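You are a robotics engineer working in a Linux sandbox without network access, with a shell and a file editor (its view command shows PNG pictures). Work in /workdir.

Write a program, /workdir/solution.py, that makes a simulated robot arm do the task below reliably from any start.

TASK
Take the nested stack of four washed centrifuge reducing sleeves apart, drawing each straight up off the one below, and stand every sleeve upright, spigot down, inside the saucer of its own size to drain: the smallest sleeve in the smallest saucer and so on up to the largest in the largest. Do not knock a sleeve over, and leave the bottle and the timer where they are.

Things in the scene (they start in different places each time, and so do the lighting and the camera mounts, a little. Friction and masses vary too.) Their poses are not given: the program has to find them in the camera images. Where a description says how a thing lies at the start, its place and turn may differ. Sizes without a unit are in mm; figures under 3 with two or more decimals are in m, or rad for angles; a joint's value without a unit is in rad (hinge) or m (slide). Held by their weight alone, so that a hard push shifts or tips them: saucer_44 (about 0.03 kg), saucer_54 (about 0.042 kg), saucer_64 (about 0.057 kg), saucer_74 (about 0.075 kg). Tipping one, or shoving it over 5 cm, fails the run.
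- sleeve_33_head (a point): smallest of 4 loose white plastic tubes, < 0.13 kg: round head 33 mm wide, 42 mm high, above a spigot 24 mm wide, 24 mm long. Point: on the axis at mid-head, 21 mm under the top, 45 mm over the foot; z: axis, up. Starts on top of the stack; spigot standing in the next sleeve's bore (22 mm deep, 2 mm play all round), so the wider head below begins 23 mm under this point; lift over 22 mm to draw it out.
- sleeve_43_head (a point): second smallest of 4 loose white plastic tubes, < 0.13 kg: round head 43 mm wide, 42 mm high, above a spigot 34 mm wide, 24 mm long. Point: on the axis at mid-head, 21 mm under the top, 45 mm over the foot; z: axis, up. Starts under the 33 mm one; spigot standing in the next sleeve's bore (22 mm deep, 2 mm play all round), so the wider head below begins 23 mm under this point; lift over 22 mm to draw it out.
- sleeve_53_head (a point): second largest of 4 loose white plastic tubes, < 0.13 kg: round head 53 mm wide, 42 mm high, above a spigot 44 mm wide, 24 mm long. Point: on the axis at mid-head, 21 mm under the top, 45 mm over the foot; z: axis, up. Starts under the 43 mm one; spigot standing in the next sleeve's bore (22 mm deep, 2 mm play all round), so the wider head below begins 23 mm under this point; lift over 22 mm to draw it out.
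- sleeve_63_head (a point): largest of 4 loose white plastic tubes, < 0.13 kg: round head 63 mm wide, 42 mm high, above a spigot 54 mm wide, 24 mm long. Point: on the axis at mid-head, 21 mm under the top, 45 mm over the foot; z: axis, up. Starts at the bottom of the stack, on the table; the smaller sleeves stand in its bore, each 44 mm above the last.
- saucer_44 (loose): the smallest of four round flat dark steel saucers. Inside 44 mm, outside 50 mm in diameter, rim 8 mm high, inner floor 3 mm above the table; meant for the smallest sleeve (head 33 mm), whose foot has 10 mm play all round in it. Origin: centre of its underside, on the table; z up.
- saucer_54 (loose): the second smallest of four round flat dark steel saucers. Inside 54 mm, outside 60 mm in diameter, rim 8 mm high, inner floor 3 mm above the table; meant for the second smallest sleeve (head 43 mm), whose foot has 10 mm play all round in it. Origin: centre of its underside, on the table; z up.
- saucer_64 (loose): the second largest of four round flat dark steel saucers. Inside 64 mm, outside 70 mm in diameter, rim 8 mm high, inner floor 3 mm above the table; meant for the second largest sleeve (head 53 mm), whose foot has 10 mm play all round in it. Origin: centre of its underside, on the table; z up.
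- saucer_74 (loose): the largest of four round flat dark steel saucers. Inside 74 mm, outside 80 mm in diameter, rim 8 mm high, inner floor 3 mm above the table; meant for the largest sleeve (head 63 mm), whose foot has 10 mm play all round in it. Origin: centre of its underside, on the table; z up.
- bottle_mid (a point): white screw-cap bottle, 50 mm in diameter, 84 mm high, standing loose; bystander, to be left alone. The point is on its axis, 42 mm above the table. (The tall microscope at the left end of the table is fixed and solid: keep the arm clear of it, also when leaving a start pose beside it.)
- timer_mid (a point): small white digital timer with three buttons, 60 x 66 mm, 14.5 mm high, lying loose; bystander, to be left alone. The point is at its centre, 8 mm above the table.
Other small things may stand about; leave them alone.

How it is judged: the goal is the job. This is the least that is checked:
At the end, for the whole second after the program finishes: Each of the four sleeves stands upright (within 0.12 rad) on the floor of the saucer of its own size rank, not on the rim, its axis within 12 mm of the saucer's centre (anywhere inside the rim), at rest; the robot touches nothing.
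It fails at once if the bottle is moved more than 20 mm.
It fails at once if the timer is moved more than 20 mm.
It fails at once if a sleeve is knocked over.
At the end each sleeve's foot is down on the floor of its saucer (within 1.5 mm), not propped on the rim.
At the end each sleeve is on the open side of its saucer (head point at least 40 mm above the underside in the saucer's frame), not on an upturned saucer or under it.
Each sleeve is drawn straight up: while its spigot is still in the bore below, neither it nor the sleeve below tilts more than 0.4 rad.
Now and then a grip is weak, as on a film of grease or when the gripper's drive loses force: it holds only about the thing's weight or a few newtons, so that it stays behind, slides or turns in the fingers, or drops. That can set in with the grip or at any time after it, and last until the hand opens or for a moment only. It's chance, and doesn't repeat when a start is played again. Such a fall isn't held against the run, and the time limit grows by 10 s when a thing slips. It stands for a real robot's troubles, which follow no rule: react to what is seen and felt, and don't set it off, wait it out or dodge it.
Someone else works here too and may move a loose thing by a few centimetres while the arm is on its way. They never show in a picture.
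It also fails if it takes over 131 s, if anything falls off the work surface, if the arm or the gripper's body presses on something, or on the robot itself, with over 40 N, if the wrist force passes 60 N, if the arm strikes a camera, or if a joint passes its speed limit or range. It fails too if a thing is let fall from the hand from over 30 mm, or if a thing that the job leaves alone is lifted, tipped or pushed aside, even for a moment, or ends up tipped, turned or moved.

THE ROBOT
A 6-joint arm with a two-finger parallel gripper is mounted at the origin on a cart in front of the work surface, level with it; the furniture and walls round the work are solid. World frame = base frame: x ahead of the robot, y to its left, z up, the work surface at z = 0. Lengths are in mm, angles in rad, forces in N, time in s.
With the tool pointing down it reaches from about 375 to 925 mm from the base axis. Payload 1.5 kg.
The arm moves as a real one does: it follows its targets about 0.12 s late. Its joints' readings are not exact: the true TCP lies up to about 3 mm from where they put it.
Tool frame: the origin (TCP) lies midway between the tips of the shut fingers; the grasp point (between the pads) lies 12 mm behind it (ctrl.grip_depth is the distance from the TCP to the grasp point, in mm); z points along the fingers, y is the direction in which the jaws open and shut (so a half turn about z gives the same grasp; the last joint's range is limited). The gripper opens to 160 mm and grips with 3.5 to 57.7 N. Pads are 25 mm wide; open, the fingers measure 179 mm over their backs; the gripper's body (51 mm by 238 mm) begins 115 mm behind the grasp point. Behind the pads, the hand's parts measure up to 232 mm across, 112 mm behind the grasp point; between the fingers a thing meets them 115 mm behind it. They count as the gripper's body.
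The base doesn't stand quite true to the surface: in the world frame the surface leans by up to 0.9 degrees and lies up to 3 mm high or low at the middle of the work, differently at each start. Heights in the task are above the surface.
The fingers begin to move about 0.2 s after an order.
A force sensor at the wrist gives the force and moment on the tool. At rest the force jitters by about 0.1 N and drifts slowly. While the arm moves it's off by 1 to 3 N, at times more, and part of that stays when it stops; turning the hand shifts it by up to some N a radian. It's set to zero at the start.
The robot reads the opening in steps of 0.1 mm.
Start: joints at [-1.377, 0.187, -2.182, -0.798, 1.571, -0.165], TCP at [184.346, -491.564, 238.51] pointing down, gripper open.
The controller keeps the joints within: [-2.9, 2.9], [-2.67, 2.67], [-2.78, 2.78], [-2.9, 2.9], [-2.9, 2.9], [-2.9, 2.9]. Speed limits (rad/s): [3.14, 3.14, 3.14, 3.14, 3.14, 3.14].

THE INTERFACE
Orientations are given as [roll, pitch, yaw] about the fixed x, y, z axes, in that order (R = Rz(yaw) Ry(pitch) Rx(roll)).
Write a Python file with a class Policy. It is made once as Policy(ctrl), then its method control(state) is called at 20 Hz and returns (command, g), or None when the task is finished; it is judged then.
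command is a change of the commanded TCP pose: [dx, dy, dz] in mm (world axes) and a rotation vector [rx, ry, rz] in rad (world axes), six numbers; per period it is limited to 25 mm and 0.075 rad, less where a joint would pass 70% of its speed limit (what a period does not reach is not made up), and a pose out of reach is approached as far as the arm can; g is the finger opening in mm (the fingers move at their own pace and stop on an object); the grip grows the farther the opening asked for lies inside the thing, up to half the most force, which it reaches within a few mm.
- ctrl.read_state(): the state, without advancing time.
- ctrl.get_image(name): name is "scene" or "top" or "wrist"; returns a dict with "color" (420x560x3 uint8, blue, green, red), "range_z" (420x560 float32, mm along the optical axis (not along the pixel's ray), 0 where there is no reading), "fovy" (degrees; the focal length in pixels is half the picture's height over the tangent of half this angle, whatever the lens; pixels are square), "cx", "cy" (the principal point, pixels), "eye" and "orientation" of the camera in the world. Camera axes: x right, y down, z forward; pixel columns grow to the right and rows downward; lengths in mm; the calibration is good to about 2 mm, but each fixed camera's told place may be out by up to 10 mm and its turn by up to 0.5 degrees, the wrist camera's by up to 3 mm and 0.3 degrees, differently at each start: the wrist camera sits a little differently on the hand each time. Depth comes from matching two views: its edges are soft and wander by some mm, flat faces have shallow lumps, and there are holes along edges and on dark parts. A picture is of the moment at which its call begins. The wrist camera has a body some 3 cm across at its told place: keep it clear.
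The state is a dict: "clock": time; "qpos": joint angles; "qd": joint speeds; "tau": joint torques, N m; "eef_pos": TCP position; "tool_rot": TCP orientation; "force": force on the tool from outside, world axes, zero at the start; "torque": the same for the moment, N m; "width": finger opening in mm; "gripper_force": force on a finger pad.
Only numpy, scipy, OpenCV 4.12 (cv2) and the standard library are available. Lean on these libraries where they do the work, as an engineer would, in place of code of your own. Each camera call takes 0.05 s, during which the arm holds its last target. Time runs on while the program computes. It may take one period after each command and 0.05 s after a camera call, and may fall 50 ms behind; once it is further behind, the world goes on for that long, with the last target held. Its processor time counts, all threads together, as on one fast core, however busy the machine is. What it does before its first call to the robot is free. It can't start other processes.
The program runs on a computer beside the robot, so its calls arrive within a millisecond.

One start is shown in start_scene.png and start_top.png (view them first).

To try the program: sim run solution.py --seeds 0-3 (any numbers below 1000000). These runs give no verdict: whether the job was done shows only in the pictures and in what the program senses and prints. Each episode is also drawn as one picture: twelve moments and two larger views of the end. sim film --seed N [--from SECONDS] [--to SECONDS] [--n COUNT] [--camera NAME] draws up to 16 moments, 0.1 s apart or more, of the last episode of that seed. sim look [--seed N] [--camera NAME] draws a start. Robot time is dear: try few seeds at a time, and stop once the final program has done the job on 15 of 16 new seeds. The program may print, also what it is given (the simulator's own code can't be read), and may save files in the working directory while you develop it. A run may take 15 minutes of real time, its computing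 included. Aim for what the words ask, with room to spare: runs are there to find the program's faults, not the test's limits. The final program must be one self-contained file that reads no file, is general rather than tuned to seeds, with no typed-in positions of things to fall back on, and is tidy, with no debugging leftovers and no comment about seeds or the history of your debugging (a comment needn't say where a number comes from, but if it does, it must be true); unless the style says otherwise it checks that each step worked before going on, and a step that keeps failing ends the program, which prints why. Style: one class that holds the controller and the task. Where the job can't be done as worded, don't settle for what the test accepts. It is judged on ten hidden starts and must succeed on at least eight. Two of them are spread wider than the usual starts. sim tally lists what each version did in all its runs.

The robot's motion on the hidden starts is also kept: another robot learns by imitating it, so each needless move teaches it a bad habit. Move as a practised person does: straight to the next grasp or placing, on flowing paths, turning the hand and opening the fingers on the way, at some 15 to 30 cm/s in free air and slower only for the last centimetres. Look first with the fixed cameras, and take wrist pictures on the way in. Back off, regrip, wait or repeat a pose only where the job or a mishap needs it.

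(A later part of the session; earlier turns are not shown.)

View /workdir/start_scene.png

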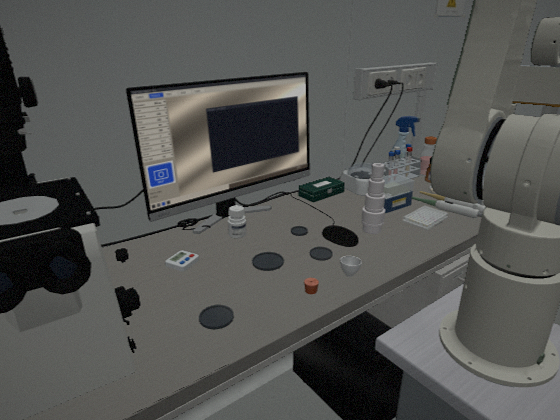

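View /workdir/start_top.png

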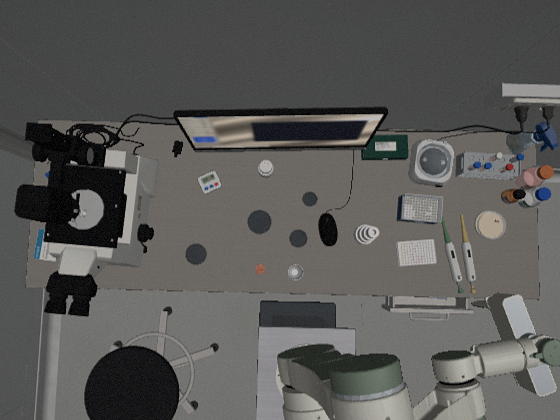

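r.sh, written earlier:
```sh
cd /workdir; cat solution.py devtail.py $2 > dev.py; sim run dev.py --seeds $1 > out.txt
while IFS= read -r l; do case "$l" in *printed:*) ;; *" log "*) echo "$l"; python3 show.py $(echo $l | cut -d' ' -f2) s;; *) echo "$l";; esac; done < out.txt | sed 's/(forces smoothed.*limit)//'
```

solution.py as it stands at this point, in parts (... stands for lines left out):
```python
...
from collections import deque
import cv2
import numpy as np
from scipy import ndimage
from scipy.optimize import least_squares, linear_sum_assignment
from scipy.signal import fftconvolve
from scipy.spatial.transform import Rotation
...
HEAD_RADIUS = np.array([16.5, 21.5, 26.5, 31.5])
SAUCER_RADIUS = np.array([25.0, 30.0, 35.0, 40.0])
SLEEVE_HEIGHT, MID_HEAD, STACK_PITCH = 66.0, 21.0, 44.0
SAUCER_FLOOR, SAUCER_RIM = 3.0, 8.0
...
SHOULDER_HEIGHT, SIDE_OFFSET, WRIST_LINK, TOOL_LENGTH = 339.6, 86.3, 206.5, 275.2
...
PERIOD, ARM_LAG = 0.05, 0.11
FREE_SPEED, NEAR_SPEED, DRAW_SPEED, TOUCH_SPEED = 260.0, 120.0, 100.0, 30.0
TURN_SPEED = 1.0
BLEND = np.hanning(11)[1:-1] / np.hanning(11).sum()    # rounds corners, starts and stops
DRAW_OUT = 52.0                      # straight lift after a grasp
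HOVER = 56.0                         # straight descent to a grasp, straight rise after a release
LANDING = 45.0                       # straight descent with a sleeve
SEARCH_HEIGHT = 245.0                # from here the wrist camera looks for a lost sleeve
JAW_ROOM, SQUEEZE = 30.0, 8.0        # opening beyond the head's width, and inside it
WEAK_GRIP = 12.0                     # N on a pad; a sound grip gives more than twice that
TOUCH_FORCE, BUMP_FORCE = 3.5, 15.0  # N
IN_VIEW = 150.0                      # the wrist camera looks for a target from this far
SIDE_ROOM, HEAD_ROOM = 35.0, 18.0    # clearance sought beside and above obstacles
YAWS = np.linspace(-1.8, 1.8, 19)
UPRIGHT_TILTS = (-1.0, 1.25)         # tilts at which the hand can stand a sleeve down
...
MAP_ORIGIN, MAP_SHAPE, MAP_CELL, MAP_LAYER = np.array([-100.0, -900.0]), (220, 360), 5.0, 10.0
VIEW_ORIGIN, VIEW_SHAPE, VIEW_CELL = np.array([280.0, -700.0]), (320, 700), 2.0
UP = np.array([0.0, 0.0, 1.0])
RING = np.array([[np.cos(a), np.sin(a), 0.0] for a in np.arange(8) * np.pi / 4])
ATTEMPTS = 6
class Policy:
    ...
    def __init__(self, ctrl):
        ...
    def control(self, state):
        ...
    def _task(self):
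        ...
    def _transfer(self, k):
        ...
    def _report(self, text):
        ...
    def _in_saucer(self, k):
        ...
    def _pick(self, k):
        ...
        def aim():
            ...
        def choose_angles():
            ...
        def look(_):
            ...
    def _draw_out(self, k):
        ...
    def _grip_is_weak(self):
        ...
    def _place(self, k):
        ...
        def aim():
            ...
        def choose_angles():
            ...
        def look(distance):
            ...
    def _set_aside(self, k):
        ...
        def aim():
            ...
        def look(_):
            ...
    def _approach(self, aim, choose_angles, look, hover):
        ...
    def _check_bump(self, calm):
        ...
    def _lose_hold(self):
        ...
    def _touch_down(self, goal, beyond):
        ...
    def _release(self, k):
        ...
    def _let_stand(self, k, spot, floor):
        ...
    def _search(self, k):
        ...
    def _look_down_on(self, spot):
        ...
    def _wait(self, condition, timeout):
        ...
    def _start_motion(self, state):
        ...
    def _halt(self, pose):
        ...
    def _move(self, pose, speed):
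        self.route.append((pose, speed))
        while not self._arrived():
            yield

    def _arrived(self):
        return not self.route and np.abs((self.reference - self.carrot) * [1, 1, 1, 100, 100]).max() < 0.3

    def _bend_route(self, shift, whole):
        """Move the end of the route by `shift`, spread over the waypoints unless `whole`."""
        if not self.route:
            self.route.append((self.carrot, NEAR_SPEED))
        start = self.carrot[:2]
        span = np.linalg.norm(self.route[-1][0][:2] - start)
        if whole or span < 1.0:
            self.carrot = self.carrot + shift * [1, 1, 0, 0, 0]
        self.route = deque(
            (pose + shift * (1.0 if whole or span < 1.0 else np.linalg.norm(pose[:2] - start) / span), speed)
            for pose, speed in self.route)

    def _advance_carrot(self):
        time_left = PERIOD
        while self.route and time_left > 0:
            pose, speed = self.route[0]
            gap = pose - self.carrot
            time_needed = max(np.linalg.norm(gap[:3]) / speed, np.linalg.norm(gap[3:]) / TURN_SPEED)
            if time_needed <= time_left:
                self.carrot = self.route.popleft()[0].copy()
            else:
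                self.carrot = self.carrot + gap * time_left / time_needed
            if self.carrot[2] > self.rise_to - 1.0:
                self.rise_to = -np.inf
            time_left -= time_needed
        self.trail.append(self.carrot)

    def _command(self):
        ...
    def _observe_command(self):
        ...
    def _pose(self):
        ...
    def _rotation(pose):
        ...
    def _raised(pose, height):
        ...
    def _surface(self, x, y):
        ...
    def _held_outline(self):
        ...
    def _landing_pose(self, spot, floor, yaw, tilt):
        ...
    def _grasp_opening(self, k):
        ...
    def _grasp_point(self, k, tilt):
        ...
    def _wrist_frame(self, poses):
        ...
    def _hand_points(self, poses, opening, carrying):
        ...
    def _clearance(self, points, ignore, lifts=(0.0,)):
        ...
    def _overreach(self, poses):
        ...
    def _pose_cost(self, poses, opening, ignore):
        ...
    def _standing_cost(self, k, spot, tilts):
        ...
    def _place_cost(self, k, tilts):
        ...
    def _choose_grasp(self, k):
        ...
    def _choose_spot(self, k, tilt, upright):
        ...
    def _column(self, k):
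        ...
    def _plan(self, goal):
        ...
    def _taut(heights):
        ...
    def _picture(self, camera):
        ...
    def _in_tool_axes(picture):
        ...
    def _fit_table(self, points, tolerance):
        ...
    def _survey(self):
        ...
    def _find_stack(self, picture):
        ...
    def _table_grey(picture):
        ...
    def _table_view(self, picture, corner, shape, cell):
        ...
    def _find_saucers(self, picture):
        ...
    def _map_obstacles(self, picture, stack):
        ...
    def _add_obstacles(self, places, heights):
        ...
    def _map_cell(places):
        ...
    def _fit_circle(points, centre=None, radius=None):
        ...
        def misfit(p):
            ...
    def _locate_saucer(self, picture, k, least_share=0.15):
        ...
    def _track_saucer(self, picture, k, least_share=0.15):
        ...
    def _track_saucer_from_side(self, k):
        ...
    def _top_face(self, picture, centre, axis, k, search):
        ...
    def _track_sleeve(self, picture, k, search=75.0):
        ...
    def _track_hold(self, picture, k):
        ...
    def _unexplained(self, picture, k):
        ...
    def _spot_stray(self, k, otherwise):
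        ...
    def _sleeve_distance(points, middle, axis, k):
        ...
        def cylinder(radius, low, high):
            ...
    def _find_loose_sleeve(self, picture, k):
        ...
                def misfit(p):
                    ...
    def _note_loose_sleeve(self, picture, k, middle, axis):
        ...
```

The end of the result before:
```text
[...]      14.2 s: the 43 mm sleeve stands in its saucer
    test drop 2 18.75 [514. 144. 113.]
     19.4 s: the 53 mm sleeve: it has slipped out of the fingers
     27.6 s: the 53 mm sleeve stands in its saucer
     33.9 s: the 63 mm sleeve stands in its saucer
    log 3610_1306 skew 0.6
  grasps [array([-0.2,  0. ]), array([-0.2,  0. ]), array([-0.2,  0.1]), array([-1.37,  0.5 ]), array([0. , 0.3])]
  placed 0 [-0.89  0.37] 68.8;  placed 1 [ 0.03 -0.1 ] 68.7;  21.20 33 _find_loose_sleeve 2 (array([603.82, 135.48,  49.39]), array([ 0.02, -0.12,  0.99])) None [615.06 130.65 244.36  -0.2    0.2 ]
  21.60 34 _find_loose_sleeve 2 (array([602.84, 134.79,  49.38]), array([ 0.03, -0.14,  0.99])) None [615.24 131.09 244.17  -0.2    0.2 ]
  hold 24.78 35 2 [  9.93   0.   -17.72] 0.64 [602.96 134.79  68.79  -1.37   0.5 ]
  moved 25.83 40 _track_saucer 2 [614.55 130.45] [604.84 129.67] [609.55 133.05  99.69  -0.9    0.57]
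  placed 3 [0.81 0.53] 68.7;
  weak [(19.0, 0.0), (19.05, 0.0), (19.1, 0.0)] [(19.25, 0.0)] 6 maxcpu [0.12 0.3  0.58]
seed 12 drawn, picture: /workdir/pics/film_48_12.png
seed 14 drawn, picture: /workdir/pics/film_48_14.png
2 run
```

```bash
cd /workdir; python3 show.py 3995_1215 l 24 29 | awk 'NR%4==0'| cut -c1-100; sed -n '/def _approach/,/def _check_bump/p' solution.py
```

```text
24.20 [378.65 341.28  85.99] [376.13 341.63  96.25  -0.2    0.  ] 45.0 52.2 28.8 [-2.24  0.05 -1.11]
24.40 [377.07 341.71  84.87] [376.01 341.66  96.26  -0.2    0.  ] 45.0 52.2 28.8 [-1.24 -0.46 -0.66]
24.65 [376.29 341.18  84.23] [376.07 341.65  96.28  -0.2    0.  ] 45.0 52.2 28.8 [-1.51 -0.09 -0.41]
24.90 [375.95 341.3   84.1 ] [376.17 341.63  96.28  -0.2    0.  ] 45.0 52.2 28.8 [-1.4  -0.08 -0.57]
25.10 [375.91 341.33  84.1 ] [376.1  341.65  96.29  -0.2    0.  ] 45.0 52.2 28.8 [-1.53 -0.24 -0.59]
25.35 [375.85 341.39  84.1 ] [376.1  341.65  96.29  -0.2    0.  ] 45.0 52.2 28.8 [-1.59 -0.14 -0.66]
25.60 [375.85 341.4   84.1 ] [376.12 341.64  96.29  -0.2    0.  ] 45.0 52.2 28.8 [-1.46 -0.22 -0.62]
25.80 [375.83 341.39  84.16] [376.12 341.64  96.33  -0.2    0.  ] 45.0 52.2 28.8 [-1.58 -0.18 -0.67]
26.05 [375.88 341.42  84.47] [376.05 341.66  96.31  -0.2    0.  ] 45.0 52.2 28.8 [-1.33 -0.15 -0.4 ]
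26.30 [375.9  341.43  84.52] [375.98 341.67  96.27  -0.2    0.  ] 45.0 52.2 28.8 [-1.26 -0.19 -0.69]
26.50 [375.82 341.53  84.52] [376.09 341.65  96.32  -0.2    0.  ] 45.0 52.2 28.8 [-1.45 -0.27 -0.42]
26.75 [375.86 341.55  84.6 ] [376.13 341.64  96.33  -0.2    0.  ] 45.0 52.2 28.8 [-1.35 -0.31 -0.59]
27.00 [375.87 341.55  84.63] [376.13 341.64  96.31  -0.2    0.  ] 45.0 52.2 28.8 [-1.5  -0.2  -0.52]
27.20 [375.82 341.52  84.58] [376.08 341.65  96.3   -0.2    0.  ] 45.0 52.2 28.8 [-1.49 -0.47 -0.59]
27.45 [375.83 341.53  84.6 ] [376.05 341.66  96.29  -0.2    0.  ] 45.0 52.2 28.8 [-1.36 -0.36 -0.61]
27.70 [375.81 341.55  84.59] [376.07 341.65  96.28  -0.2    0.  ] 45.0 52.2 28.8 [-1.24 -0.4  -0.64]
27.90 [375.82 341.55  84.6 ] [376.18 341.63  96.33  -0.2    0.  ] 45.0 52.2 28.8 [-1.42 -0.4  -0.59]
28.15 [376.17 341.8   84.87] [376.18 341.63  96.32  -0.2    0.  ] 45.0 52.2 28.8 [-1.22 -0.35 -0.87]
28.40 [376.17 341.8   84.87] [376.11 341.64  96.29  -0.2    0.  ] 45.0 52.2 28.8 [-1.35 -0.26 -0.61]
28.60 [376.21 341.76  84.87] [375.98 341.67  96.28  -0.2    0.  ] 45.0 52.2 28.8 [-1.11 -0.15 -0.71]
28.85 [376.24 341.73  84.88] [375.96 341.67  96.27  -0.2    0.  ] 45.0 52.2 28.8 [-1.06 -0.1  -0.64]
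    def _approach(self, aim, choose_angles, look, hover):
        """Fly to `hover` above the pose aim() and on down, steering by pictures.

        look(distance) updates what aim() is based on and says whether the target was seen, or
        None to break off. The descent only begins with the target in view. Returns the goal when
        the hand is nearly there, or None.
        """
        choose_angles()
        goal = aim()
        open_above = self.rise_to - 15.0
        self._plan(self._raised(goal, hover))
        seen = descending = peeking = peeked = False
        calm, deadline, started = self.state["force"], None, self.state["clock"]
        last_look = self.last_picture
        while self.state["clock"] < started + 15.0:
            yield
            self._check_bump(calm)
            pose, now = self._pose(), self.state["clock"]
            if pose[2] > open_above:
                self.opening = self.travel_opening
            if self.held is not None and self.state["width"] < 2 * HEAD_RADIUS[self.held] - 5.0:
                self._lose_hold()
            distance = np.linalg.norm(pose[:2] - goal[:2])
            interval = np.inf if self.held is None else 0.65
            if distance < IN_VIEW or self.held is not None and self._grip_is_weak():
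                interval = 0.32
            if now - last_look > interval:
                seen, last_look = look(distance), now
                if seen is None:
                    return None
                seen = seen or peeked
                shift = aim() - goal
                stray = np.linalg.norm(shift[:2]) + 100.0 * abs(shift[4])
                if stray > (6.0 if descending else 15.0) or peeking and seen:
                    if stray > 20.0:
                        choose_angles()
                    if descending:
                        self._halt(self.reference)
                        self.rise_to = min(goal[2] + hover, max(self.reference[2], pose[2]))
                    goal, peeked = aim(), peeked or peeking
                    descending = peeking = False
                    self._plan(self._raised(goal, hover))
                elif not peeking:
                    goal = goal + shift
                    self._bend_route(shift, descending)
            if descending:
                if pose[2] - goal[2] < 30.0:
                    return goal
            elif self.route:
                deadline = None
            elif seen:
                self.route.append((self._raised(goal, 7.0), NEAR_SPEED))
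                descending = True
            elif deadline is None:
                deadline = now + 0.8
            elif now > deadline:
                if peeking:
                    raise RuntimeError("the place to go to is not in view")
                # The hand hides it: draw back and up until the wrist camera sees past the fingers.
                peeking, back = True, -45.0 * np.array([np.cos(goal[3]), np.sin(goal[3])])
                self._plan(self._raised(goal, hover + 50.0) + np.r_[back, 0, 0, 0])
        raise RuntimeError("the hand did not get there")

    def _check_bump(self, calm):
```

```bash
cd /workdir; python3 - <<'E'
s=open('solution.py').read()
def rep(a,b):
    global s
    assert s.count(a)==1,a
    s=s.replace(a,b)
def between(a,b,new):
    global s
    i=s.index(a);j=s.index(b,i) if b else len(s);s=s[:i]+new+s[j:]
rep("self.rise_to = min(goal[2] + hover, max(self.reference[2], pose[2]))","self.rise_to = goal[2] + hover")
between("    def _bend_route","    def _advance_carrot",'''    def _bend_route(self, shift):
        """Move the end of the route by `shift`, spread over the way that is left."""
        start = self.carrot[:2]
        span = np.linalg.norm(self.route[-1][0][:2] - start) if self.route else 0.0
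        if span < 1.0:
            self.carrot = self.carrot + shift * [1, 1, 0, 1, 1]
        self.route = deque(
            (pose + shift * (1.0 if span < 1.0 else np.linalg.norm(pose[:2] - start) / span), speed)
            for pose, speed in self.route)

''')
rep("self._bend_route(shift, descending)","self._bend_route(shift)")
open('solution.py','w').write(s)
E
bash r.sh 0 hooks.py | grep -v -e unseen -e from_side; sed -n 1,420p solution.py
```

```bash
cd /workdir; sed -n '420,$p' solution.py | head -400
```

```text
seed 0: ran (35.4 s)
  peaks : {'wrist_N': 21.88, 'joint_speed': 0.39}
      6.2 s: the 33 mm sleeve is not held firmly; gripping it again
     10.5 s: the 33 mm sleeve: it touched down above the saucer's floor
     12.2 s: the 33 mm sleeve stands in its saucer
     19.1 s: the 43 mm sleeve stands in its saucer
     26.9 s: the 53 mm sleeve stands in its saucer
     33.2 s: the 63 mm sleeve stands in its saucer
    log 3995_1215 skew 0.8
  grasps [array([-0.2,  0. ]), array([-0.2,  0. ]), array([-0.2,  0. ]), array([1. , 0.3])]
  hold 10.50 16 0 [  2.5   -0.   -22.08] 0.05 [ 391.08 -183.17   51.69   -0.2     0.  ]
  placed 0 [ 0.53 -0.45] 69.0;  hold 17.45 25 1 [ -1.09   0.   -15.59] 0.0 [504.65 262.54 175.45  -0.2    0.01]
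  hold 17.80 27 1 [ -1.13  -0.   -20.53] 0.0 [468.55 250.39 134.01  -0.2    0.01]
  placed 3 [ 1.15 -0.33] 68.9;
  weak [(5.35, 6.7), (5.4, 2.6)] [(5.4, 2.6)] 2 maxcpu [0.07 0.08 0.1 ]
seed 0 drawn, picture: /workdir/pics/film_49_0.png
1 run
"""Take a nested stack of four sleeves apart and stand each sleeve in its own saucer.

The overhead camera gives the layout and a map of obstacles. The wrist camera tracks the
target on the way in and watches the sleeve in the fingers. Lengths are in mm.

A hand pose is [x, y, z, yaw, tilt] of the grasp point. Tilt is about the jaw axis and leans
the hand back from the camera's side, which keeps it off tall things behind the work.
"""
from collections import deque

import cv2
import numpy as np
from scipy import ndimage
from scipy.optimize import least_squares, linear_sum_assignment
from scipy.signal import fftconvolve
from scipy.spatial.transform import Rotation

# Sleeves and saucers, smallest first.
HEAD_RADIUS = np.array([16.5, 21.5, 26.5, 31.5])
SAUCER_RADIUS = np.array([25.0, 30.0, 35.0, 40.0])
SLEEVE_HEIGHT, MID_HEAD, STACK_PITCH = 66.0, 21.0, 44.0
SAUCER_FLOOR, SAUCER_RIM = 3.0, 8.0

# Arm links, fitted to the robot's joint and pose readings.
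SHOULDER_HEIGHT, SIDE_OFFSET, WRIST_LINK, TOOL_LENGTH = 339.6, 86.3, 206.5, 275.2

# Motion.
PERIOD, ARM_LAG = 0.05, 0.11
FREE_SPEED, NEAR_SPEED, DRAW_SPEED, TOUCH_SPEED = 260.0, 120.0, 100.0, 30.0
TURN_SPEED = 1.0
BLEND = np.hanning(11)[1:-1] / np.hanning(11).sum()    # rounds corners, starts and stops
DRAW_OUT = 52.0                      # straight lift after a grasp
HOVER = 56.0                         # straight descent to a grasp, straight rise after a release
LANDING = 45.0                       # straight descent with a sleeve
SEARCH_HEIGHT = 245.0                # from here the wrist camera looks for a lost sleeve
JAW_ROOM, SQUEEZE = 30.0, 8.0        # opening beyond the head's width, and inside it
WEAK_GRIP = 12.0                     # N on a pad; a sound grip gives more than twice that
TOUCH_FORCE, BUMP_FORCE = 3.5, 15.0  # N
IN_VIEW = 150.0                      # the wrist camera looks for a target from this far
SIDE_ROOM, HEAD_ROOM = 35.0, 18.0    # clearance sought beside and above obstacles
YAWS = np.linspace(-1.8, 1.8, 19)
UPRIGHT_TILTS = (-1.0, 1.25)         # tilts at which the hand can stand a sleeve down

# Obstacle map, and the finer view of the table top.
MAP_ORIGIN, MAP_SHAPE, MAP_CELL, MAP_LAYER = np.array([-100.0, -900.0]), (220, 360), 5.0, 10.0
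VIEW_ORIGIN, VIEW_SHAPE, VIEW_CELL = np.array([280.0, -700.0]), (320, 700), 2.0

UP = np.array([0.0, 0.0, 1.0])
RING = np.array([[np.cos(a), np.sin(a), 0.0] for a in np.arange(8) * np.pi / 4])
ATTEMPTS = 6


class Policy:
    """The task is a generator that yields once per control period; a failed step raises RuntimeError."""

    def __init__(self, ctrl):
        cv2.setNumThreads(1)
        self.ctrl = ctrl
        self.state = None
        self.task = self._task()
        self.table = np.zeros(3)        # the surface: z = a x + b y + c
        self.camera_skew = 0.0          # the wrist camera's error along the jaw axis
        self.last_picture = -np.inf
        self.tops = np.zeros(MAP_SHAPE, np.float32)           # height of the obstacles
        self.room = np.full((55, *MAP_SHAPE), 255, np.uint8)  # distance to them, layer by layer
        self.sleeves = None             # x, y and height of the top of each sleeve
        self.saucers = None             # x, y of each saucer
        self.missed = set()             # saucers missed once: only the wrist camera is trusted for them
        self.fallen = None              # mid-head point and axis of a sleeve that is not upright
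        self.held = None                # index of the sleeve in the fingers
        self.hold_top = None            # middle of its top, in tool axes from the grasp point
        self.hold_tilt = 0.0            # tilt of the hand at which it hangs upright

    def control(self, state):
        if self.state is None:
            self._start_motion(state)
        self.state = state
        self._observe_command()
        try:
            next(self.task)
        except StopIteration:
            return None
        return self._command(), float(self.opening)

    # ------------------------------------------------------------------ the task

    def _task(self):
        try:
            self._survey()
            for k in range(4):
                yield from self._transfer(k)
        except RuntimeError as why:
            print(f"Stopped: {why}")
        if self.held is None and self.rise_to > self.carrot[2]:
            yield from self._move(self._raised(self.carrot, self.rise_to - self.carrot[2]), NEAR_SPEED)

    def _transfer(self, k):
        """Bring sleeve k into its saucer, starting over from wherever a mishap leaves it."""
        name = f"the {2 * HEAD_RADIUS[k]:.0f} mm sleeve"
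        lost = False
        for _ in range(ATTEMPTS):
            try:
                if lost:
                    yield from self._search(k)
                    lost = False
                if self.held is None and not self._in_saucer(k):
                    yield from self._pick(k)
                    if not (yield from self._draw_out(k)):
                        self._report(f"{name} is not held firmly; gripping it again")
                        continue
                if self.held is not None and not (yield from self._place(k)):
                    self._report(f"{name} cannot be placed with this hold; setting it down")
                    yield from self._set_aside(k)
                if self._in_saucer(k):
                    self._report(f"{name} stands in its saucer")
                    return
            except RuntimeError as why:
                self._report(f"{name}: {why}")
                self._halt(self.reference)
                lost = self.held is None
        if self.held is not None:
            yield from self._set_aside(k)
        raise RuntimeError(f"{name} is not in its saucer after {ATTEMPTS} attempts")

    def _report(self, text):
        print(f"{self.state['clock']:5.1f} s: {text}")

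    def _in_saucer(self, k):
        x, y, top = self.sleeves[k]
        return (self.fallen is None and np.linalg.norm([x, y] - self.saucers[k]) < 11.0
                and -2.0 < top - SLEEVE_HEIGHT - SAUCER_FLOOR < 1.3)

    def _pick(self, k):
        """Come down over sleeve k, wherever it is, and grip its head."""
        width = 2 * HEAD_RADIUS[k]
        angles = self.carrot[3:]

        def aim():
            return np.r_[self._grasp_point(k, angles[1]), angles]

        def choose_angles():
            nonlocal angles
            angles = self._choose_grasp(k)

        def look(_):
            if self.fallen is not None:
                return True
            picture = self._picture("wrist")
            for j in range(k, 4):
                if j not in self.overhead_errors:
                    self._track_saucer(picture, j, 0.5)
            return self._track_sleeve(picture, k)

        self.travel_opening = self._grasp_opening(k)
        goal = aim()
        straddling = np.linalg.norm((goal - self.carrot)[:3]) < 10.0 and self.state["width"] > width + 5.0
        if self.fallen is not None or not straddling:
            goal = yield from self._approach(aim, choose_angles, look, HOVER)
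        self.route = deque([(goal, NEAR_SPEED)])
        calm = self.state["force"]
        while np.linalg.norm(self.reference[:3] - goal[:3]) > 3.0:
            self._check_bump(calm)
            yield
        self.opening = width - SQUEEZE
        closed = yield from self._wait(
            lambda: self.state["gripper_force"] > 0.5 and self.state["width"] < width + 1.5, 1.5)
        if not closed or self.state["width"] < width - 3.0:
            raise RuntimeError("the fingers did not close on its head")
        yield
        middle, axis = self.fallen or (goal[:3], UP)
        rotation = self._rotation(goal)
        self.hold_top = (middle + MID_HEAD * axis - goal[:3]) @ rotation
        heading = np.array([np.cos(goal[3]), np.sin(goal[3]), 0.0])
        self.hold_tilt = goal[4] + np.arctan2(axis @ heading, axis[2])
        self.held, self.travel_opening = k, self.opening

    def _draw_out(self, k):
        """Start the straight lift. If the sleeve does not come along firmly, put it back and open."""
        seat, hold_top = self.carrot.copy(), self.hold_top
        self.rise_to = seat[2] + DRAW_OUT
        self.route = deque([(self._raised(seat, DRAW_OUT), DRAW_SPEED)])
        while self.carrot[2] < self.rise_to - DRAW_SPEED * PERIOD and not self._grip_is_weak():
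            yield
        if not self._grip_is_weak():
            self._track_hold(self._picture("wrist"), k)
            sagged = (hold_top - self.hold_top) @ self._rotation(seat)[2]
            if sagged < (3.5 if self.fallen is None else 8.0):
                self.fallen = None
                return True
        self._halt(self.reference)
        if self.reference[2] < seat[2] + 5.0:
            self.route.append((seat, TOUCH_SPEED))
        else:
            yield from self._touch_down(seat, 0.0)
        yield from self._release(k)
        if self.fallen is not None or not self._track_sleeve(self._picture("wrist"), k):
            raise RuntimeError("the grip was weak and it has been let go")
        return False

    def _grip_is_weak(self):
        return self.state["gripper_force"] < WEAK_GRIP

    def _place(self, k):
        """Stand the held sleeve in its saucer. False if the hold does not allow carrying it there."""
        if not UPRIGHT_TILTS[0] <= self.hold_tilt <= UPRIGHT_TILTS[1]:
            return False
        yaw = None

        def aim():
            return self._landing_pose(self.saucers[k], SAUCER_FLOOR, yaw, self.hold_tilt)

        def choose_angles():
            nonlocal yaw
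            cost = self._place_cost(k, [self.hold_tilt])[:, 0] + 0.2 * np.abs(YAWS - self.carrot[3])
            yaw = YAWS[cost.argmin()]

        def look(distance):
            picture, before = self._picture("wrist"), self.hold_top
            self._track_hold(picture, k)
            if np.linalg.norm(self.hold_top - before) > 4.0 and distance > 180.0:
                return None
            if distance < IN_VIEW and self._track_saucer(picture, k):
                return True
            return distance < 90.0 and k not in self.missed and self._track_saucer_from_side(k)

        goal = yield from self._approach(aim, choose_angles, look, LANDING)
        if goal is None:
            return False
        yield from self._touch_down(goal, 5.0)
        if self.carrot[2] > goal[2] + 3.5 and k not in self.missed:
            self._track_hold(self._picture("wrist"), k)
            if self.carrot[2] > aim()[2] + 3.5:
                self.missed.add(k)
                self.rise_to = aim()[2] + LANDING
                raise RuntimeError("it touched down above the saucer's floor")
        yield from self._let_stand(k, self.saucers[k], SAUCER_FLOOR)
        return True

    def _set_aside(self, k):
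        """Put the held sleeve down on the nearest free table, upright if the hold allows."""
        upright = UPRIGHT_TILTS[0] <= self.hold_tilt <= UPRIGHT_TILTS[1]
        tilt = self.hold_tilt if upright else self.hold_tilt - np.copysign(np.pi / 2, self.hold_tilt)
        spot, yaw = self._choose_spot(k, tilt, upright)

        def aim():
            return self._landing_pose(spot, 0.0, yaw, tilt)

        def look(_):
            self._track_hold(self._picture("wrist"), k)
            return True

        goal = yield from self._approach(aim, lambda: None, look, LANDING)
        yield from self._touch_down(goal, 5.0)
        if upright:
            yield from self._let_stand(k, spot, 0.0)
        else:
            yield from self._release(k)
            yield from self._search(k)

    def _approach(self, aim, choose_angles, look, hover):
        """Fly to `hover` above the pose aim() and on down, steering by pictures.

        look(distance) updates what aim() is based on and says whether the target was seen, or
        None to break off. The descent only begins with the target in view. Returns the goal when
        the hand is nearly there, or None.
        """
        choose_angles()
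        goal = aim()
        open_above = self.rise_to - 15.0
        self._plan(self._raised(goal, hover))
        seen = descending = peeking = peeked = False
        calm, deadline, started = self.state["force"], None, self.state["clock"]
        last_look = self.last_picture
        while self.state["clock"] < started + 15.0:
            yield
            self._check_bump(calm)
            pose, now = self._pose(), self.state["clock"]
            if pose[2] > open_above:
                self.opening = self.travel_opening
            if self.held is not None and self.state["width"] < 2 * HEAD_RADIUS[self.held] - 5.0:
                self._lose_hold()
            distance = np.linalg.norm(pose[:2] - goal[:2])
            interval = np.inf if self.held is None else 0.65
            if distance < IN_VIEW or self.held is not None and self._grip_is_weak():
                interval = 0.32
            if now - last_look > interval:
                seen, last_look = look(distance), now
                if seen is None:
                    return None
                seen = seen or peeked
                shift = aim() - goal
                stray = np.linalg.norm(shift[:2]) + 100.0 * abs(shift[4])
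                if stray > (6.0 if descending else 15.0) or peeking and seen:
                    if stray > 20.0:
                        choose_angles()
                    if descending:
                        self._halt(self.reference)
                        self.rise_to = goal[2] + hover
                    goal, peeked = aim(), peeked or peeking
                    descending = peeking = False
                    self._plan(self._raised(goal, hover))
                elif not peeking:
                    goal = goal + shift
                    self._bend_route(shift)
            if descending:
                if pose[2] - goal[2] < 30.0:
                    return goal
            elif self.route:
                deadline = None
            elif seen:
                self.route.append((self._raised(goal, 7.0), NEAR_SPEED))
                descending = True
            elif deadline is None:
                deadline = now + 0.8
            elif now > deadline:
                if peeking:
                    raise RuntimeError("the place to go to is not in view")
                # The hand hides it: draw back and up until the wrist camera sees past the fingers.
                peeking, back = True, -45.0 * np.array([np.cos(goal[3]), np.sin(goal[3])])
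                self._plan(self._raised(goal, hover + 50.0) + np.r_[back, 0, 0, 0])
        raise RuntimeError("the hand did not get there")

    def _check_bump(self, calm):
        """Back off along the way the hand came if the wrist force jumps."""
        if np.linalg.norm(self.state["force"] - calm) > BUMP_FORCE:
            push = self.state["force"] - calm
            self._halt(self._pose() + np.r_[2.0 * push / np.linalg.norm(push), 0, 0])
            self.rise_to = self.carrot[2] + (20.0 if self.held is not None else HOVER)
            raise RuntimeError("the hand bumped into something")

    def _lose_hold(self):
        self.held = None
        raise RuntimeError("it has slipped out of the fingers")

    def _touch_down(self, goal, beyond):
        """Lower the held sleeve until the wrist feels it land, at most `beyond` past `goal`."""
        self.route = deque([(goal, TOUCH_SPEED), (self._raised(goal, -beyond), TOUCH_SPEED / 3)])
        if self.carrot[2] > goal[2] + 7.0:
            self.route.appendleft((self._raised(goal, 7.0), NEAR_SPEED))
        forces = [self.state["force"][2]]
        while not self._arrived():
            yield
            low = self._pose()[2] < goal[2] + 12.0
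            if self.state["force"][2] - np.median(forces[-8:]) > (TOUCH_FORCE if low else 2 * TOUCH_FORCE):
                self._halt(np.r_[self.reference[:2], self._pose()[2] + 0.5, self.reference[3:]])
                return
            forces.append(self.state["force"][2])

    def _release(self, k):
        self.opening = self.travel_opening = 2 * HEAD_RADIUS[k] + JAW_ROOM - 6.0
        if not (yield from self._wait(lambda: self.state["width"] > 2 * HEAD_RADIUS[k] + 6.0, 1.5)):
            raise RuntimeError("the fingers did not open")
        self.held = None
        self.rise_to = self.carrot[2] + HOVER

    def _let_stand(self, k, spot, floor):
        """Let go of the sleeve and see that it stands at `spot`."""
        yield from self._release(k)
        self.sleeves[k] = *spot, SLEEVE_HEIGHT + floor
        if not self._track_sleeve(self._picture("wrist"), k):
            raise RuntimeError("it is not seen standing where it was set down")

    def _search(self, k):
        """Find sleeve k after a mishap, once it is at rest: from above with the wrist camera."""
        self.opening = self.travel_opening = max(self.state["width"], 2 * HEAD_RADIUS[k] + JAW_ROOM)
        yield from self._wait(lambda: self.state["width"] > self.opening - 10.0, 1.0)
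        self.rise_to = min(self.carrot[2] + HOVER, SEARCH_HEIGHT)
        self.fallen, spot, last = None, self.carrot[:2], None
        for _ in range(4):
            yield from self._look_down_on(spot)
            for _ in range(10):
                picture = self._picture("wrist")
                if self.sleeves[k, 2] > 100.0 and self._track_sleeve(picture, k, 150.0):
                    return
                found = self._find_loose_sleeve(picture, k)
                if found is None:
                    break
                if last is not None and np.linalg.norm(found[0] - last[0]) < 2.0:
                    self._note_loose_sleeve(picture, k, *found)
                    return
                last = found
                yield from self._wait(lambda: False, 0.4)
            spot = self._spot_stray(k, self.sleeves[k, :2])
        raise RuntimeError("it is nowhere to be seen")

    def _look_down_on(self, spot):
        """Bring the hand high above `spot`, or as near as there is room, fingers out of the view."""
        steps = np.arange(-120.0, 121.0, 30.0)
        poses = np.array([[spot[0] + dx, spot[1] + dy, SEARCH_HEIGHT, self.carrot[3], 0.2]
                          for dx in steps for dy in steps])
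        cost = self._pose_cost(poses, 150.0, []) + np.linalg.norm(poses[:, :2] - spot, axis=1) / 60.0
        self._plan(poses[cost.argmin()])
        yield from self._wait(lambda: self.reference[2] > SEARCH_HEIGHT - 40.0, 10.0)
        self.opening = 150.0
        yield from self._wait(lambda: self._arrived() and self.state["width"] > 130.0, 10.0)

    def _wait(self, condition, timeout):
        end = self.state["clock"] + timeout
        while not condition():
            if self.state["clock"] > end:
                return False
            yield
        return True

    # ------------------------------------------------------------------ motion

    def _start_motion(self, state):
        self.state = state
        self.opening = self.travel_opening = state["width"]
        self.rise_to = -np.inf          # height to reach before moving sideways
        self._halt(self._pose())
        # The commanded TCP pose, and the latest steps, which the arm has yet to follow.
        self.sent_position = np.array(state["eef_pos"], float)
        self.sent_rotation = Rotation.from_euler("xyz", state["tool_rot"])
        self.sent_steps = deque(maxlen=8)

    def _halt(self, pose):
        """Drop the route and hold `pose`."""
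        self.route = deque()            # (pose, speed) waypoints ahead of the carrot
        self.carrot = pose.copy()
```

```text
        self.carrot = pose.copy()
        self.reference = pose.copy()    # the carrot's trail, smoothed: what the arm follows
        self.trail = deque([pose.copy()] * len(BLEND), maxlen=len(BLEND))

    def _move(self, pose, speed):
        self.route.append((pose, speed))
        while not self._arrived():
            yield

    def _arrived(self):
        return not self.route and np.abs((self.reference - self.carrot) * [1, 1, 1, 100, 100]).max() < 0.3

    def _bend_route(self, shift):
        """Move the end of the route by `shift`, spread over the way that is left."""
        start = self.carrot[:2]
        span = np.linalg.norm(self.route[-1][0][:2] - start) if self.route else 0.0
        if span < 1.0:
            self.carrot = self.carrot + shift * [1, 1, 0, 1, 1]
        self.route = deque(
            (pose + shift * (1.0 if span < 1.0 else np.linalg.norm(pose[:2] - start) / span), speed)
            for pose, speed in self.route)

    def _advance_carrot(self):
        time_left = PERIOD
        while self.route and time_left > 0:
            pose, speed = self.route[0]
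            gap = pose - self.carrot
            time_needed = max(np.linalg.norm(gap[:3]) / speed, np.linalg.norm(gap[3:]) / TURN_SPEED)
            if time_needed <= time_left:
                self.carrot = self.route.popleft()[0].copy()
            else:
                self.carrot = self.carrot + gap * time_left / time_needed
            if self.carrot[2] > self.rise_to - 1.0:
                self.rise_to = -np.inf
            time_left -= time_needed
        self.trail.append(self.carrot)

    def _command(self):
        """The step from the commanded pose to the next point of the smoothed route."""
        now = self.ctrl.read_state()["clock"]
        self._advance_carrot()
        self.reference = BLEND @ np.array(self.trail)
        rotation = self._rotation(self.reference)
        step = self.reference[:3] + rotation[:, 2] * self.ctrl.grip_depth - self.sent_position
        turn = (Rotation.from_matrix(rotation) * self.sent_rotation.inv()).as_rotvec()
        command = np.r_[step, turn] / max(1.0, np.linalg.norm(step) / 24.5, np.linalg.norm(turn) / 0.074)
        self.sent_position += command[:3]
        self.sent_rotation = Rotation.from_rotvec(command[3:]) * self.sent_rotation
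        self.sent_steps.append((now, command))
        return command

    def _observe_command(self):
        """Correct the belief about the commanded pose from where the lagging arm really is."""
        pending = np.zeros(6)
        for time, step in self.sent_steps:
            pending += step * np.clip((time + ARM_LAG + PERIOD - self.state["clock"]) / PERIOD, 0.0, 1.0)
        gain = 0.12 if self.state["clock"] < 2.0 else 0.04
        error = self.state["eef_pos"] + pending[:3] - self.sent_position
        # Along the direction of travel, the error is mostly that of the lag model.
        error -= pending[:3] * (pending[:3] @ error) / (pending[:3] @ pending[:3] + 15.0 ** 2)
        self.sent_position += gain * error
        implied = Rotation.from_rotvec(pending[3:]) * Rotation.from_euler("xyz", self.state["tool_rot"])
        error = (implied * self.sent_rotation.inv()).as_rotvec()
        self.sent_rotation = Rotation.from_rotvec(gain * error) * self.sent_rotation

    def _pose(self):
        """The measured hand pose."""
        rotation = Rotation.from_euler("xyz", self.state["tool_rot"]).as_matrix()
        yaw = np.arctan2(rotation[0, 1], -rotation[1, 1])
        tilt = np.arctan2(rotation[2, 0], -rotation[2, 2])
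        return np.r_[self.state["eef_pos"] - rotation[:, 2] * self.ctrl.grip_depth, yaw, tilt]

    @staticmethod
    def _rotation(pose):
        """Tool rotation matrix of one pose, or matrices of an array of poses."""
        angles = np.stack([np.full_like(pose[..., 3], np.pi), -pose[..., 4], pose[..., 3]], -1)
        return Rotation.from_euler("xyz", angles).as_matrix()

    @staticmethod
    def _raised(pose, height):
        return pose + [0.0, 0.0, height, 0.0, 0.0]

    def _surface(self, x, y):
        return self.table[0] * x + self.table[1] * y + self.table[2]

    # ------------------------------------------------------------------ planning

    def _held_outline(self):
        """Rings round the held sleeve's top and foot, in tool axes from the grasp point."""
        upright = self._rotation(np.array([0.0, 0.0, 0.0, 0.0, self.hold_tilt]))
        ring = RING * HEAD_RADIUS[self.held]
        return self.hold_top + np.vstack([ring, ring - UP * SLEEVE_HEIGHT]) @ upright

    def _landing_pose(self, spot, floor, yaw, tilt):
        """The pose in which the held sleeve rests at `spot`, `floor` above the table."""
        pose = np.array([*spot, self._surface(*spot) + floor, yaw, tilt])
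        outline = self._held_outline() @ self._rotation(pose).T
        pose[:3] -= [*outline[:, :2].mean(axis=0), outline[:, 2].min()]
        return pose

    def _grasp_opening(self, k):
        """A fallen sleeve tends to roll up against something, so the fingers come down close to it."""
        return 2 * HEAD_RADIUS[k] + (JAW_ROOM if self.fallen is None else JAW_ROOM / 2)

    def _grasp_point(self, k, tilt):
        """Mid-head of sleeve k; higher on a fallen one if the finger tips would touch the table."""
        x, y, top = self.sleeves[k]
        if self.fallen is None:
            return np.array([x, y, self._surface(x, y) + top - MID_HEAD])
        near_rim = np.any(np.linalg.norm(self.saucers - [x, y], axis=1) < SAUCER_RADIUS + HEAD_RADIUS[k] + 28)
        tips = self.ctrl.grip_depth * np.cos(tilt) + 12.5 * abs(np.sin(tilt))
        lowest = self._surface(x, y) + tips + (SAUCER_RIM + 2.0 if near_rim else 4.0)
        return np.array([x, y, max(self.fallen[0][2], lowest)])

    def _wrist_frame(self, poses):
        """Tool rotations, wrist centres, and the directions of the last link and of joint 4's axis."""
        rotation = self._rotation(poses)
        axis = rotation[:, :, 2]
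        wrist = poses[:, :3] - axis * (TOOL_LENGTH - self.ctrl.grip_depth)
        radius = np.maximum(np.linalg.norm(wrist[:, :2], axis=1), SIDE_OFFSET)
        heading = np.arctan2(wrist[:, 1], wrist[:, 0]) - np.arcsin(SIDE_OFFSET / radius)
        left = np.c_[-np.sin(heading), np.cos(heading), np.zeros(len(poses))]
        link = np.cross(axis, left)
        return rotation, wrist, link / np.linalg.norm(link, axis=1, keepdims=True), left

    def _hand_points(self, poses, opening, carrying):
        """World points (pose, point, xyz) outlining the hand, the wrist links and any load."""
        jaw = opening / 2
        fingers = [(x, side * y, z) for x in (-13, 13) for side in (-1, 1)
                   for y, z in ((jaw, 12), (jaw + 10, 12), (jaw + 15, -50))]
        body = [(x, y, -108) for x in (-26, 26) for y in np.linspace(-119, 119, 7)]
        back = [(x, y, z) for x in (-26, 26) for y in (-119, 119) for z in (-160, -210)]
        camera = RING[::2] * 20 + [74, -5, -180]
        outline = [fingers, body, back, camera, RING[::2] * 44 + [0, 0, -250], RING[1::2] * 44 + [0, 0, -312]]
        if carrying:
            outline.append(self._held_outline())
        rotation, wrist, link, left = self._wrist_frame(poses)
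        links = [wrist - link * behind + left * aside - UP * 48.0 for behind, aside in
                 ((70, 0), (140, 0), (200, 30), (200, -25), (200, -80), (200, -135))]
        return np.concatenate([np.vstack(outline) @ rotation.transpose(0, 2, 1) + poses[:, None, :3],
                               np.stack(links, axis=1)], axis=1)

    def _clearance(self, points, ignore, lifts=(0.0,)):
        """Least sideways distance (pose, lift) from the points to whatever reaches their height."""
        x, y = points[..., 0], points[..., 1]
        height = (points[..., 2] - self._surface(x, y) - HEAD_ROOM)[..., None] + np.asarray(lifts)
        row, column = self._map_cell(points[..., None, :2] - self.map_shift)
        room = self.room[np.clip(height / MAP_LAYER, 0, len(self.room) - 1).astype(int), row, column]
        for k, (sx, sy, top) in enumerate(self.sleeves):
            if k not in ignore:
                gap = (np.hypot(x - sx, y - sy) - HEAD_RADIUS[k])[..., None]
                room = np.where(height < top, np.minimum(room, gap), room)
        return room.min(axis=1)

    def _overreach(self, poses):
        """How far each pose lies outside what the arm can fold, stretch or turn its hand to."""
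        rotation, wrist, link, left = self._wrist_frame(poses)
        joint = wrist - link * WRIST_LINK
        ahead = np.cross(joint, left)[:, 2]
        span = np.hypot(ahead, joint[:, 2] - SHOULDER_HEIGHT)
        off_column = np.hypot(ahead, np.maximum(0.0, joint[:, 2] - SHOULDER_HEIGHT))
        last_joint = np.arccos(np.clip(np.sum(link * rotation[:, :, 0], axis=1), -1.0, 1.0))
        return np.max([np.zeros(len(poses)), 172.0 - span, span - 735.0, 150.0 - off_column, 100.0 - joint[:, 2],
                       370.0 - np.linalg.norm(poses[:, :2], axis=1), 200.0 * (last_joint - 2.75)], axis=0)

    def _pose_cost(self, poses, opening, ignore):
        """What it costs in clearance and reach to work at each pose and to rise from it."""
        room = self._clearance(self._hand_points(poses, opening, False), ignore, (0.0, HOVER)).min(axis=1)
        reach = np.maximum(self._overreach(poses), self._overreach(self._raised(poses, HOVER)))
        return (np.maximum(0.0, SIDE_ROOM - room) / 12.0) ** 2 + reach / 2.0

    def _standing_cost(self, k, spot, tilts):
        """Cost (yaw, tilt) of holding sleeve k where it would stand at `spot`."""
        height = self._surface(*spot) + SLEEVE_HEIGHT - MID_HEAD
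        poses = np.array([[*spot, height, yaw, tilt] for yaw in YAWS for tilt in tilts])
        cost = self._pose_cost(poses, 2 * HEAD_RADIUS[k] + JAW_ROOM, [k]) + 0.25 * poses[:, 3] ** 2
        return cost.reshape(len(YAWS), len(tilts))

    def _place_cost(self, k, tilts):
        return self._standing_cost(k, self.saucers[k], tilts)

    def _choose_grasp(self, k):
        """Yaw and tilt with room at the sleeve and at its saucer, and little turning."""
        if self.fallen is None:
            yaws, leans, tilts = YAWS, np.zeros(len(YAWS)), np.linspace(0.0, 0.6, 7)
        else:
            # The jaws must lie square to the sleeve's axis; its lean is then taken out by tilting.
            middle, axis = self.fallen
            bearing = np.arctan2(middle[1], middle[0]) - 0.15
            yaws = np.arctan2(axis[1], axis[0]) + np.array([0.0, np.pi])
            yaws = bearing + (yaws - bearing + np.pi) % (2 * np.pi) - np.pi
            leans, tilts = np.arccos(axis[2]) * np.array([1.0, -1.0]), np.linspace(-0.8, 0.8, 17)
        poses = np.array([[*self._grasp_point(k, tilt), yaw, tilt] for yaw in yaws for tilt in tilts])
        here = self._pose_cost(poses, self._grasp_opening(k), self._column(k))
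        hold_tilts, which = np.unique((leans[:, None] + tilts).ravel(), return_inverse=True)
        onward = self._place_cost(k, hold_tilts)[:, which] + 0.2 * np.abs(YAWS[:, None] - poses[:, 3])
        onward = onward.min(axis=0) + np.abs(hold_tilts[which]) ** 2
        if self.fallen is not None:
            placeable = (hold_tilts[which] >= UPRIGHT_TILTS[0]) & (hold_tilts[which] <= UPRIGHT_TILTS[1])
            onward = np.where(placeable, onward, 8.0) + (hold_tilts[which] < -0.4)
        cost = here + onward + 0.25 * poses[:, 3] ** 2 + 0.7 * np.abs(poses[:, 4]) \
            + np.abs(poses[:, 3:] - self.carrot[3:]) @ [0.1, 0.5] + 100.0 * (here > 6.5)
        if self.fallen is not None and here[cost.argmin()] > 6.5:
            raise RuntimeError("there is no room to grip it where it has fallen")
        return poses[cost.argmin(), 3:]

    def _choose_spot(self, k, tilt, upright):
        """A free place on the table near the hand, and a yaw, for setting sleeve k down."""
        spots = np.argwhere(self.bare_table[::10, ::10] > 50.0) * 10 * VIEW_CELL + VIEW_ORIGIN + self.map_shift
        taken = np.vstack([self.saucers, np.delete(self.sleeves[:, :2], k, axis=0)])
        spots = spots[np.linalg.norm(spots[:, None] - taken, axis=2).min(axis=1) > 90.0]
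        if not len(spots):
            raise RuntimeError("there is no free place to set it down")
        distance = np.linalg.norm(spots - self.carrot[:2], axis=1)
        best = np.inf, None, None
        for i in np.argsort(distance)[:6] if upright else np.argsort(distance)[:90:3]:
            # A sleeve laid down must leave room for the slanting grasp that stands it up.
            tilts = [tilt] if upright else [tilt, -np.copysign(0.7, self.hold_tilt)]
            cost = self._standing_cost(k, spots[i], tilts).sum(axis=1)
            cost += 0.3 * np.abs(YAWS - self.carrot[3]) + distance[i] / 100.0
            if cost.min() < best[0]:
                best = cost.min(), spots[i], YAWS[cost.argmin()]
        return best[1:]

    def _column(self, k):
        """Sleeve k and the sleeves it is nested with."""
        return np.flatnonzero(np.linalg.norm(self.sleeves[:, :2] - self.sleeves[k, :2], axis=1) < 12.0)

    def _plan(self, goal):
        """Set the route: straight up to `rise_to`, then the shortest clear way to `goal`."""
        start = self._raised(self.carrot, max(0.0, self.rise_to - self.carrot[2]))
        share = np.linspace(0.0, 1.0, 21)
        line = start + share[:, None] * (goal - start)
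        length = max(np.linalg.norm(goal[:2] - start[:2]), 1e-6)
        sideways = np.array([start[1] - goal[1], goal[0] - start[0]]) / length
        carrying = self.held is not None
        ignore = [self.held] if carrying else []
        ends = self._clearance(self._hand_points(line[[0, -1]], self.travel_opening, carrying), ignore)[:, 0]
        wanted = np.clip(np.minimum(ends[0] + 0.3 * length * share, ends[1] + 0.3 * length * (1 - share)) - 5.0,
                         8.0, SIDE_ROOM)
        lifts = np.arange(0.0, 240.0, 10.0)
        best = np.inf, None
        for bulge in (0.0, 30.0, -30.0, 70.0, -70.0):
            if best[0] < np.linalg.norm(goal[:3] - start[:3]) + abs(bulge):
                break
            path = line.copy()
            path[:, :2] += np.outer(4 * share * (1 - share) * bulge, sideways)
            room = self._clearance(self._hand_points(path, self.travel_opening, carrying), ignore, lifts)
            crowding = 1000.0 * np.maximum(0.0, 1.0 - room / wanted[:, None]) ** 2
            level = (crowding + lifts).argmin(axis=1)
            level[[0, -1]] = 0
            path[:, 2] += self._taut(lifts[level])
            cost = np.linalg.norm(np.diff(path[:, :3], axis=0), axis=1).sum() + abs(bulge) / 2 \
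                + crowding[np.arange(len(path)), level][1:-1].max() + 20.0 * self._overreach(path[1:-1]).max()
            if cost < best[0]:
                best = cost, path
        self.route = deque([(start, NEAR_SPEED)])
        for pose in best[1][1:]:
            remaining = np.linalg.norm(pose[:3] - goal[:3])
            self.route.append((pose, min(FREE_SPEED, NEAR_SPEED + 40.0 + 1.5 * remaining)))

    @staticmethod
    def _taut(heights):
        """The shape of a string pulled tight over `heights`."""
        result, i = heights.copy(), 0
        while i < len(heights) - 1:
            slopes = (heights[i + 1:] - heights[i]) / np.arange(1, len(heights) - i)
            j = i + 1 + int(slopes.argmax())
            result[i:j + 1] = np.linspace(heights[i], heights[j], j - i + 1)
            i = j
        return result

    # ------------------------------------------------------------------ seeing

    def _picture(self, camera):
        """A picture with its world points and their heights above the table fitted in it."""
        state = self.ctrl.read_state()
        image = self.ctrl.get_image(camera)
        depth = image["range_z"]
        rows, columns = depth.shape
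        focal = rows / 2 / np.tan(np.radians(image["fovy"]) / 2)
        intrinsics = np.array([[focal, 0, image["cx"]], [0, focal, image["cy"]], [0, 0, 1]])
        to_ray = Rotation.from_euler("xyz", image["orientation"]).as_matrix() @ np.linalg.inv(intrinsics)
        tool = Rotation.from_euler("xyz", state["tool_rot"]).as_matrix()
        eye = np.array(image["eye"], float)
        if camera == "wrist":
            eye -= tool[:, 1] * self.camera_skew
            self.last_picture = state["clock"]
        else:
            depth = cv2.medianBlur(depth, 3)
        u, v = np.arange(columns, dtype=np.float32), np.arange(rows, dtype=np.float32)[:, None]
        depth = np.where(depth > 0, depth, np.float32(np.nan))
        points = cv2.transform(cv2.merge([u * depth, v * depth, depth]), np.c_[to_ray, eye])
        table = self._fit_table(points[::8, ::8].reshape(-1, 3), 2.5 if camera == "wrist" else 7.0)
        if camera == "wrist":
            self.table = table
        return {"grey": cv2.cvtColor(image["color"], cv2.COLOR_BGR2GRAY), "points": points,
                "height": cv2.transform(points, np.array([[-table[0], -table[1], 1.0, -table[2]]])),
                "table": table, "eye": eye, "to_ray": to_ray, "tool": tool,
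                "grasp": state["eef_pos"] - tool[:, 2] * self.ctrl.grip_depth}

    @staticmethod
    def _in_tool_axes(picture):
        """A sample of the picture's points as x, y and z in tool axes from the grasp point."""
        turn = picture["tool"].T
        return cv2.transform(picture["points"][::2, ::2], np.c_[turn, -turn @ picture["grasp"]]).reshape(-1, 3).T

    def _fit_table(self, points, tolerance):
        """The table's plane among `points`, or the known one where too little of it shows."""
        points = points[np.linalg.norm(points[:, :2], axis=1) > 300.0].astype(float)
        design = np.c_[points[:, :2], np.ones(len(points))]
        residual = points[:, 2] - design @ self.table
        near = np.abs(residual) < 35.0
        if near.sum() < 200:
            return self.table
        residual -= np.median(residual[near])
        for band in (3.0, 1.5, 1.0):
            inliers = np.abs(residual) < band * tolerance
            table = np.linalg.lstsq(design[inliers], points[inliers, 2], rcond=None)[0]
            residual = points[:, 2] - design @ table
        return table if np.hypot(*table[:2]) < 0.04 else self.table

    def _survey(self):
        """Find the stack, the saucers and the obstacles; relate the other cameras to the overhead one."""
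        picture = self._picture("top")
        stack = self._find_stack(picture)
        self.sleeves = np.array([[*stack, SLEEVE_HEIGHT + STACK_PITCH * (3 - k)] for k in range(4)])
        self.saucers = self._find_saucers(picture)
        self._map_obstacles(picture, stack)
        self.overhead_saucers = self.saucers.copy()
        self.overhead_errors = {}       # per saucer: first wrist sighting minus overhead position
        self.map_shift = np.zeros(2)    # the overhead camera's error, by those sightings

        picture = self._picture("scene")
        sightings = [self._locate_saucer(picture, k) for k in range(4)]
        errors = {k: at - self.saucers[k] for k, at in enumerate(sightings) if at is not None}
        usual = np.median(list(errors.values()) or [[0.0, 0.0]], axis=0)
        self.scene_errors = [errors.get(k, usual) for k in range(4)]    # relative to the overhead camera

        picture = self._picture("wrist")
        x, y, z = self._in_tool_axes(picture)
        pads = (np.abs(x) < 7) & (z > -35) & (z < 0) & (np.abs(np.abs(y) - self.state["width"] / 2) < 7)
        left, right = y[pads & (y < 0)], y[pads & (y > 0)]
        if min(len(left), len(right)) > 30:
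            self.camera_skew = (np.median(left) + np.median(right)) / 2
        self.table = np.zeros(3)

    def _find_stack(self, picture):
        """The slim, white, free-standing thing of the stack's height."""
        points, height, grey = picture["points"], picture["height"], picture["grey"]
        white = 1.15 * self._table_grey(picture)
        labels, _ = ndimage.label(height > 140)
        found = []
        for label, box in enumerate(ndimage.find_objects(labels), 1):
            blob = labels[box] == label
            heights = height[box][blob]
            if not 25 < blob.sum() < 450 or not 165 < heights.max() < 230:
                continue
            centre = np.median(points[box][blob][heights > heights.max() - 30, :2], axis=0)
            distance = np.linalg.norm(points[::2, ::2, :2] - centre, axis=2)
            crowding = np.mean(height[::2, ::2][(distance > 45) & (distance < 70)] > 25)
            whiteness = np.mean(grey[box][blob] > white)
            if 340 < np.linalg.norm(centre) < 925 and whiteness > 0.3:
                found.append((whiteness - crowding, tuple(centre)))
        if not found:
            raise RuntimeError("no stack of sleeves in the overhead picture")
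        return np.array(max(found)[1], float)

    @staticmethod
    def _table_grey(picture):
        level = picture["grey"][::4, ::4][np.abs(picture["height"][::4, ::4]) < 8.0]
        return np.float32(max(np.median(level), 1.0) if len(level) else 255.0)

    def _table_view(self, picture, corner, shape, cell):
        """Look straight down on a patch of table: where it is dark, bare, and their border.

        Whatever stands higher than a saucer hides the table and counts as neither.
        """
        a, b, c = picture["table"]
        x, y = corner
        to_world = np.array([[0, cell, x], [cell, 0, y],
                             [b * cell, a * cell, a * x + b * y + c + SAUCER_RIM / 2]])
        to_world[:, 2] -= picture["eye"]
        warp = np.linalg.inv(picture["to_ray"]) @ to_world
        off_level = ((picture["height"] > 19.0) | (picture["height"] < -11.0)).view(np.uint8)
        off_level = cv2.dilate(cv2.medianBlur(off_level, 3), np.ones((5, 5), np.uint8))
        flags = cv2.WARP_INVERSE_MAP | cv2.INTER_LINEAR
        grey = cv2.warpPerspective(cv2.GaussianBlur(picture["grey"], (3, 3), 0.6), warp, shape[::-1], flags=flags)
        visible = cv2.warpPerspective(255 * (1 - off_level), warp, shape[::-1], flags=flags) == 255
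        shade = grey / self._table_grey(picture)
        dark, bare = visible & (shade < 0.78), visible & (shade >= 0.78) & (shade < 1.25)
        cross = cv2.getStructuringElement(cv2.MORPH_CROSS, (3, 3))
        dark = cv2.morphologyEx(dark.view(np.uint8), cv2.MORPH_OPEN, cross, iterations=2) > 0
        return shade, dark, bare, dark & (cv2.dilate(bare.view(np.uint8), cross) > 0)

    def _find_saucers(self, picture):
        """Centres of the four dark discs, smallest first. Also notes how much bare table lies where."""
        corner, cell = VIEW_ORIGIN, VIEW_CELL
        shade, dark, bare, border = self._table_view(picture, corner, VIEW_SHAPE, cell)
        self.bare_table = cell * cv2.distanceTransform(cv2.medianBlur(bare.astype(np.uint8), 7), cv2.DIST_L2, 5)
```

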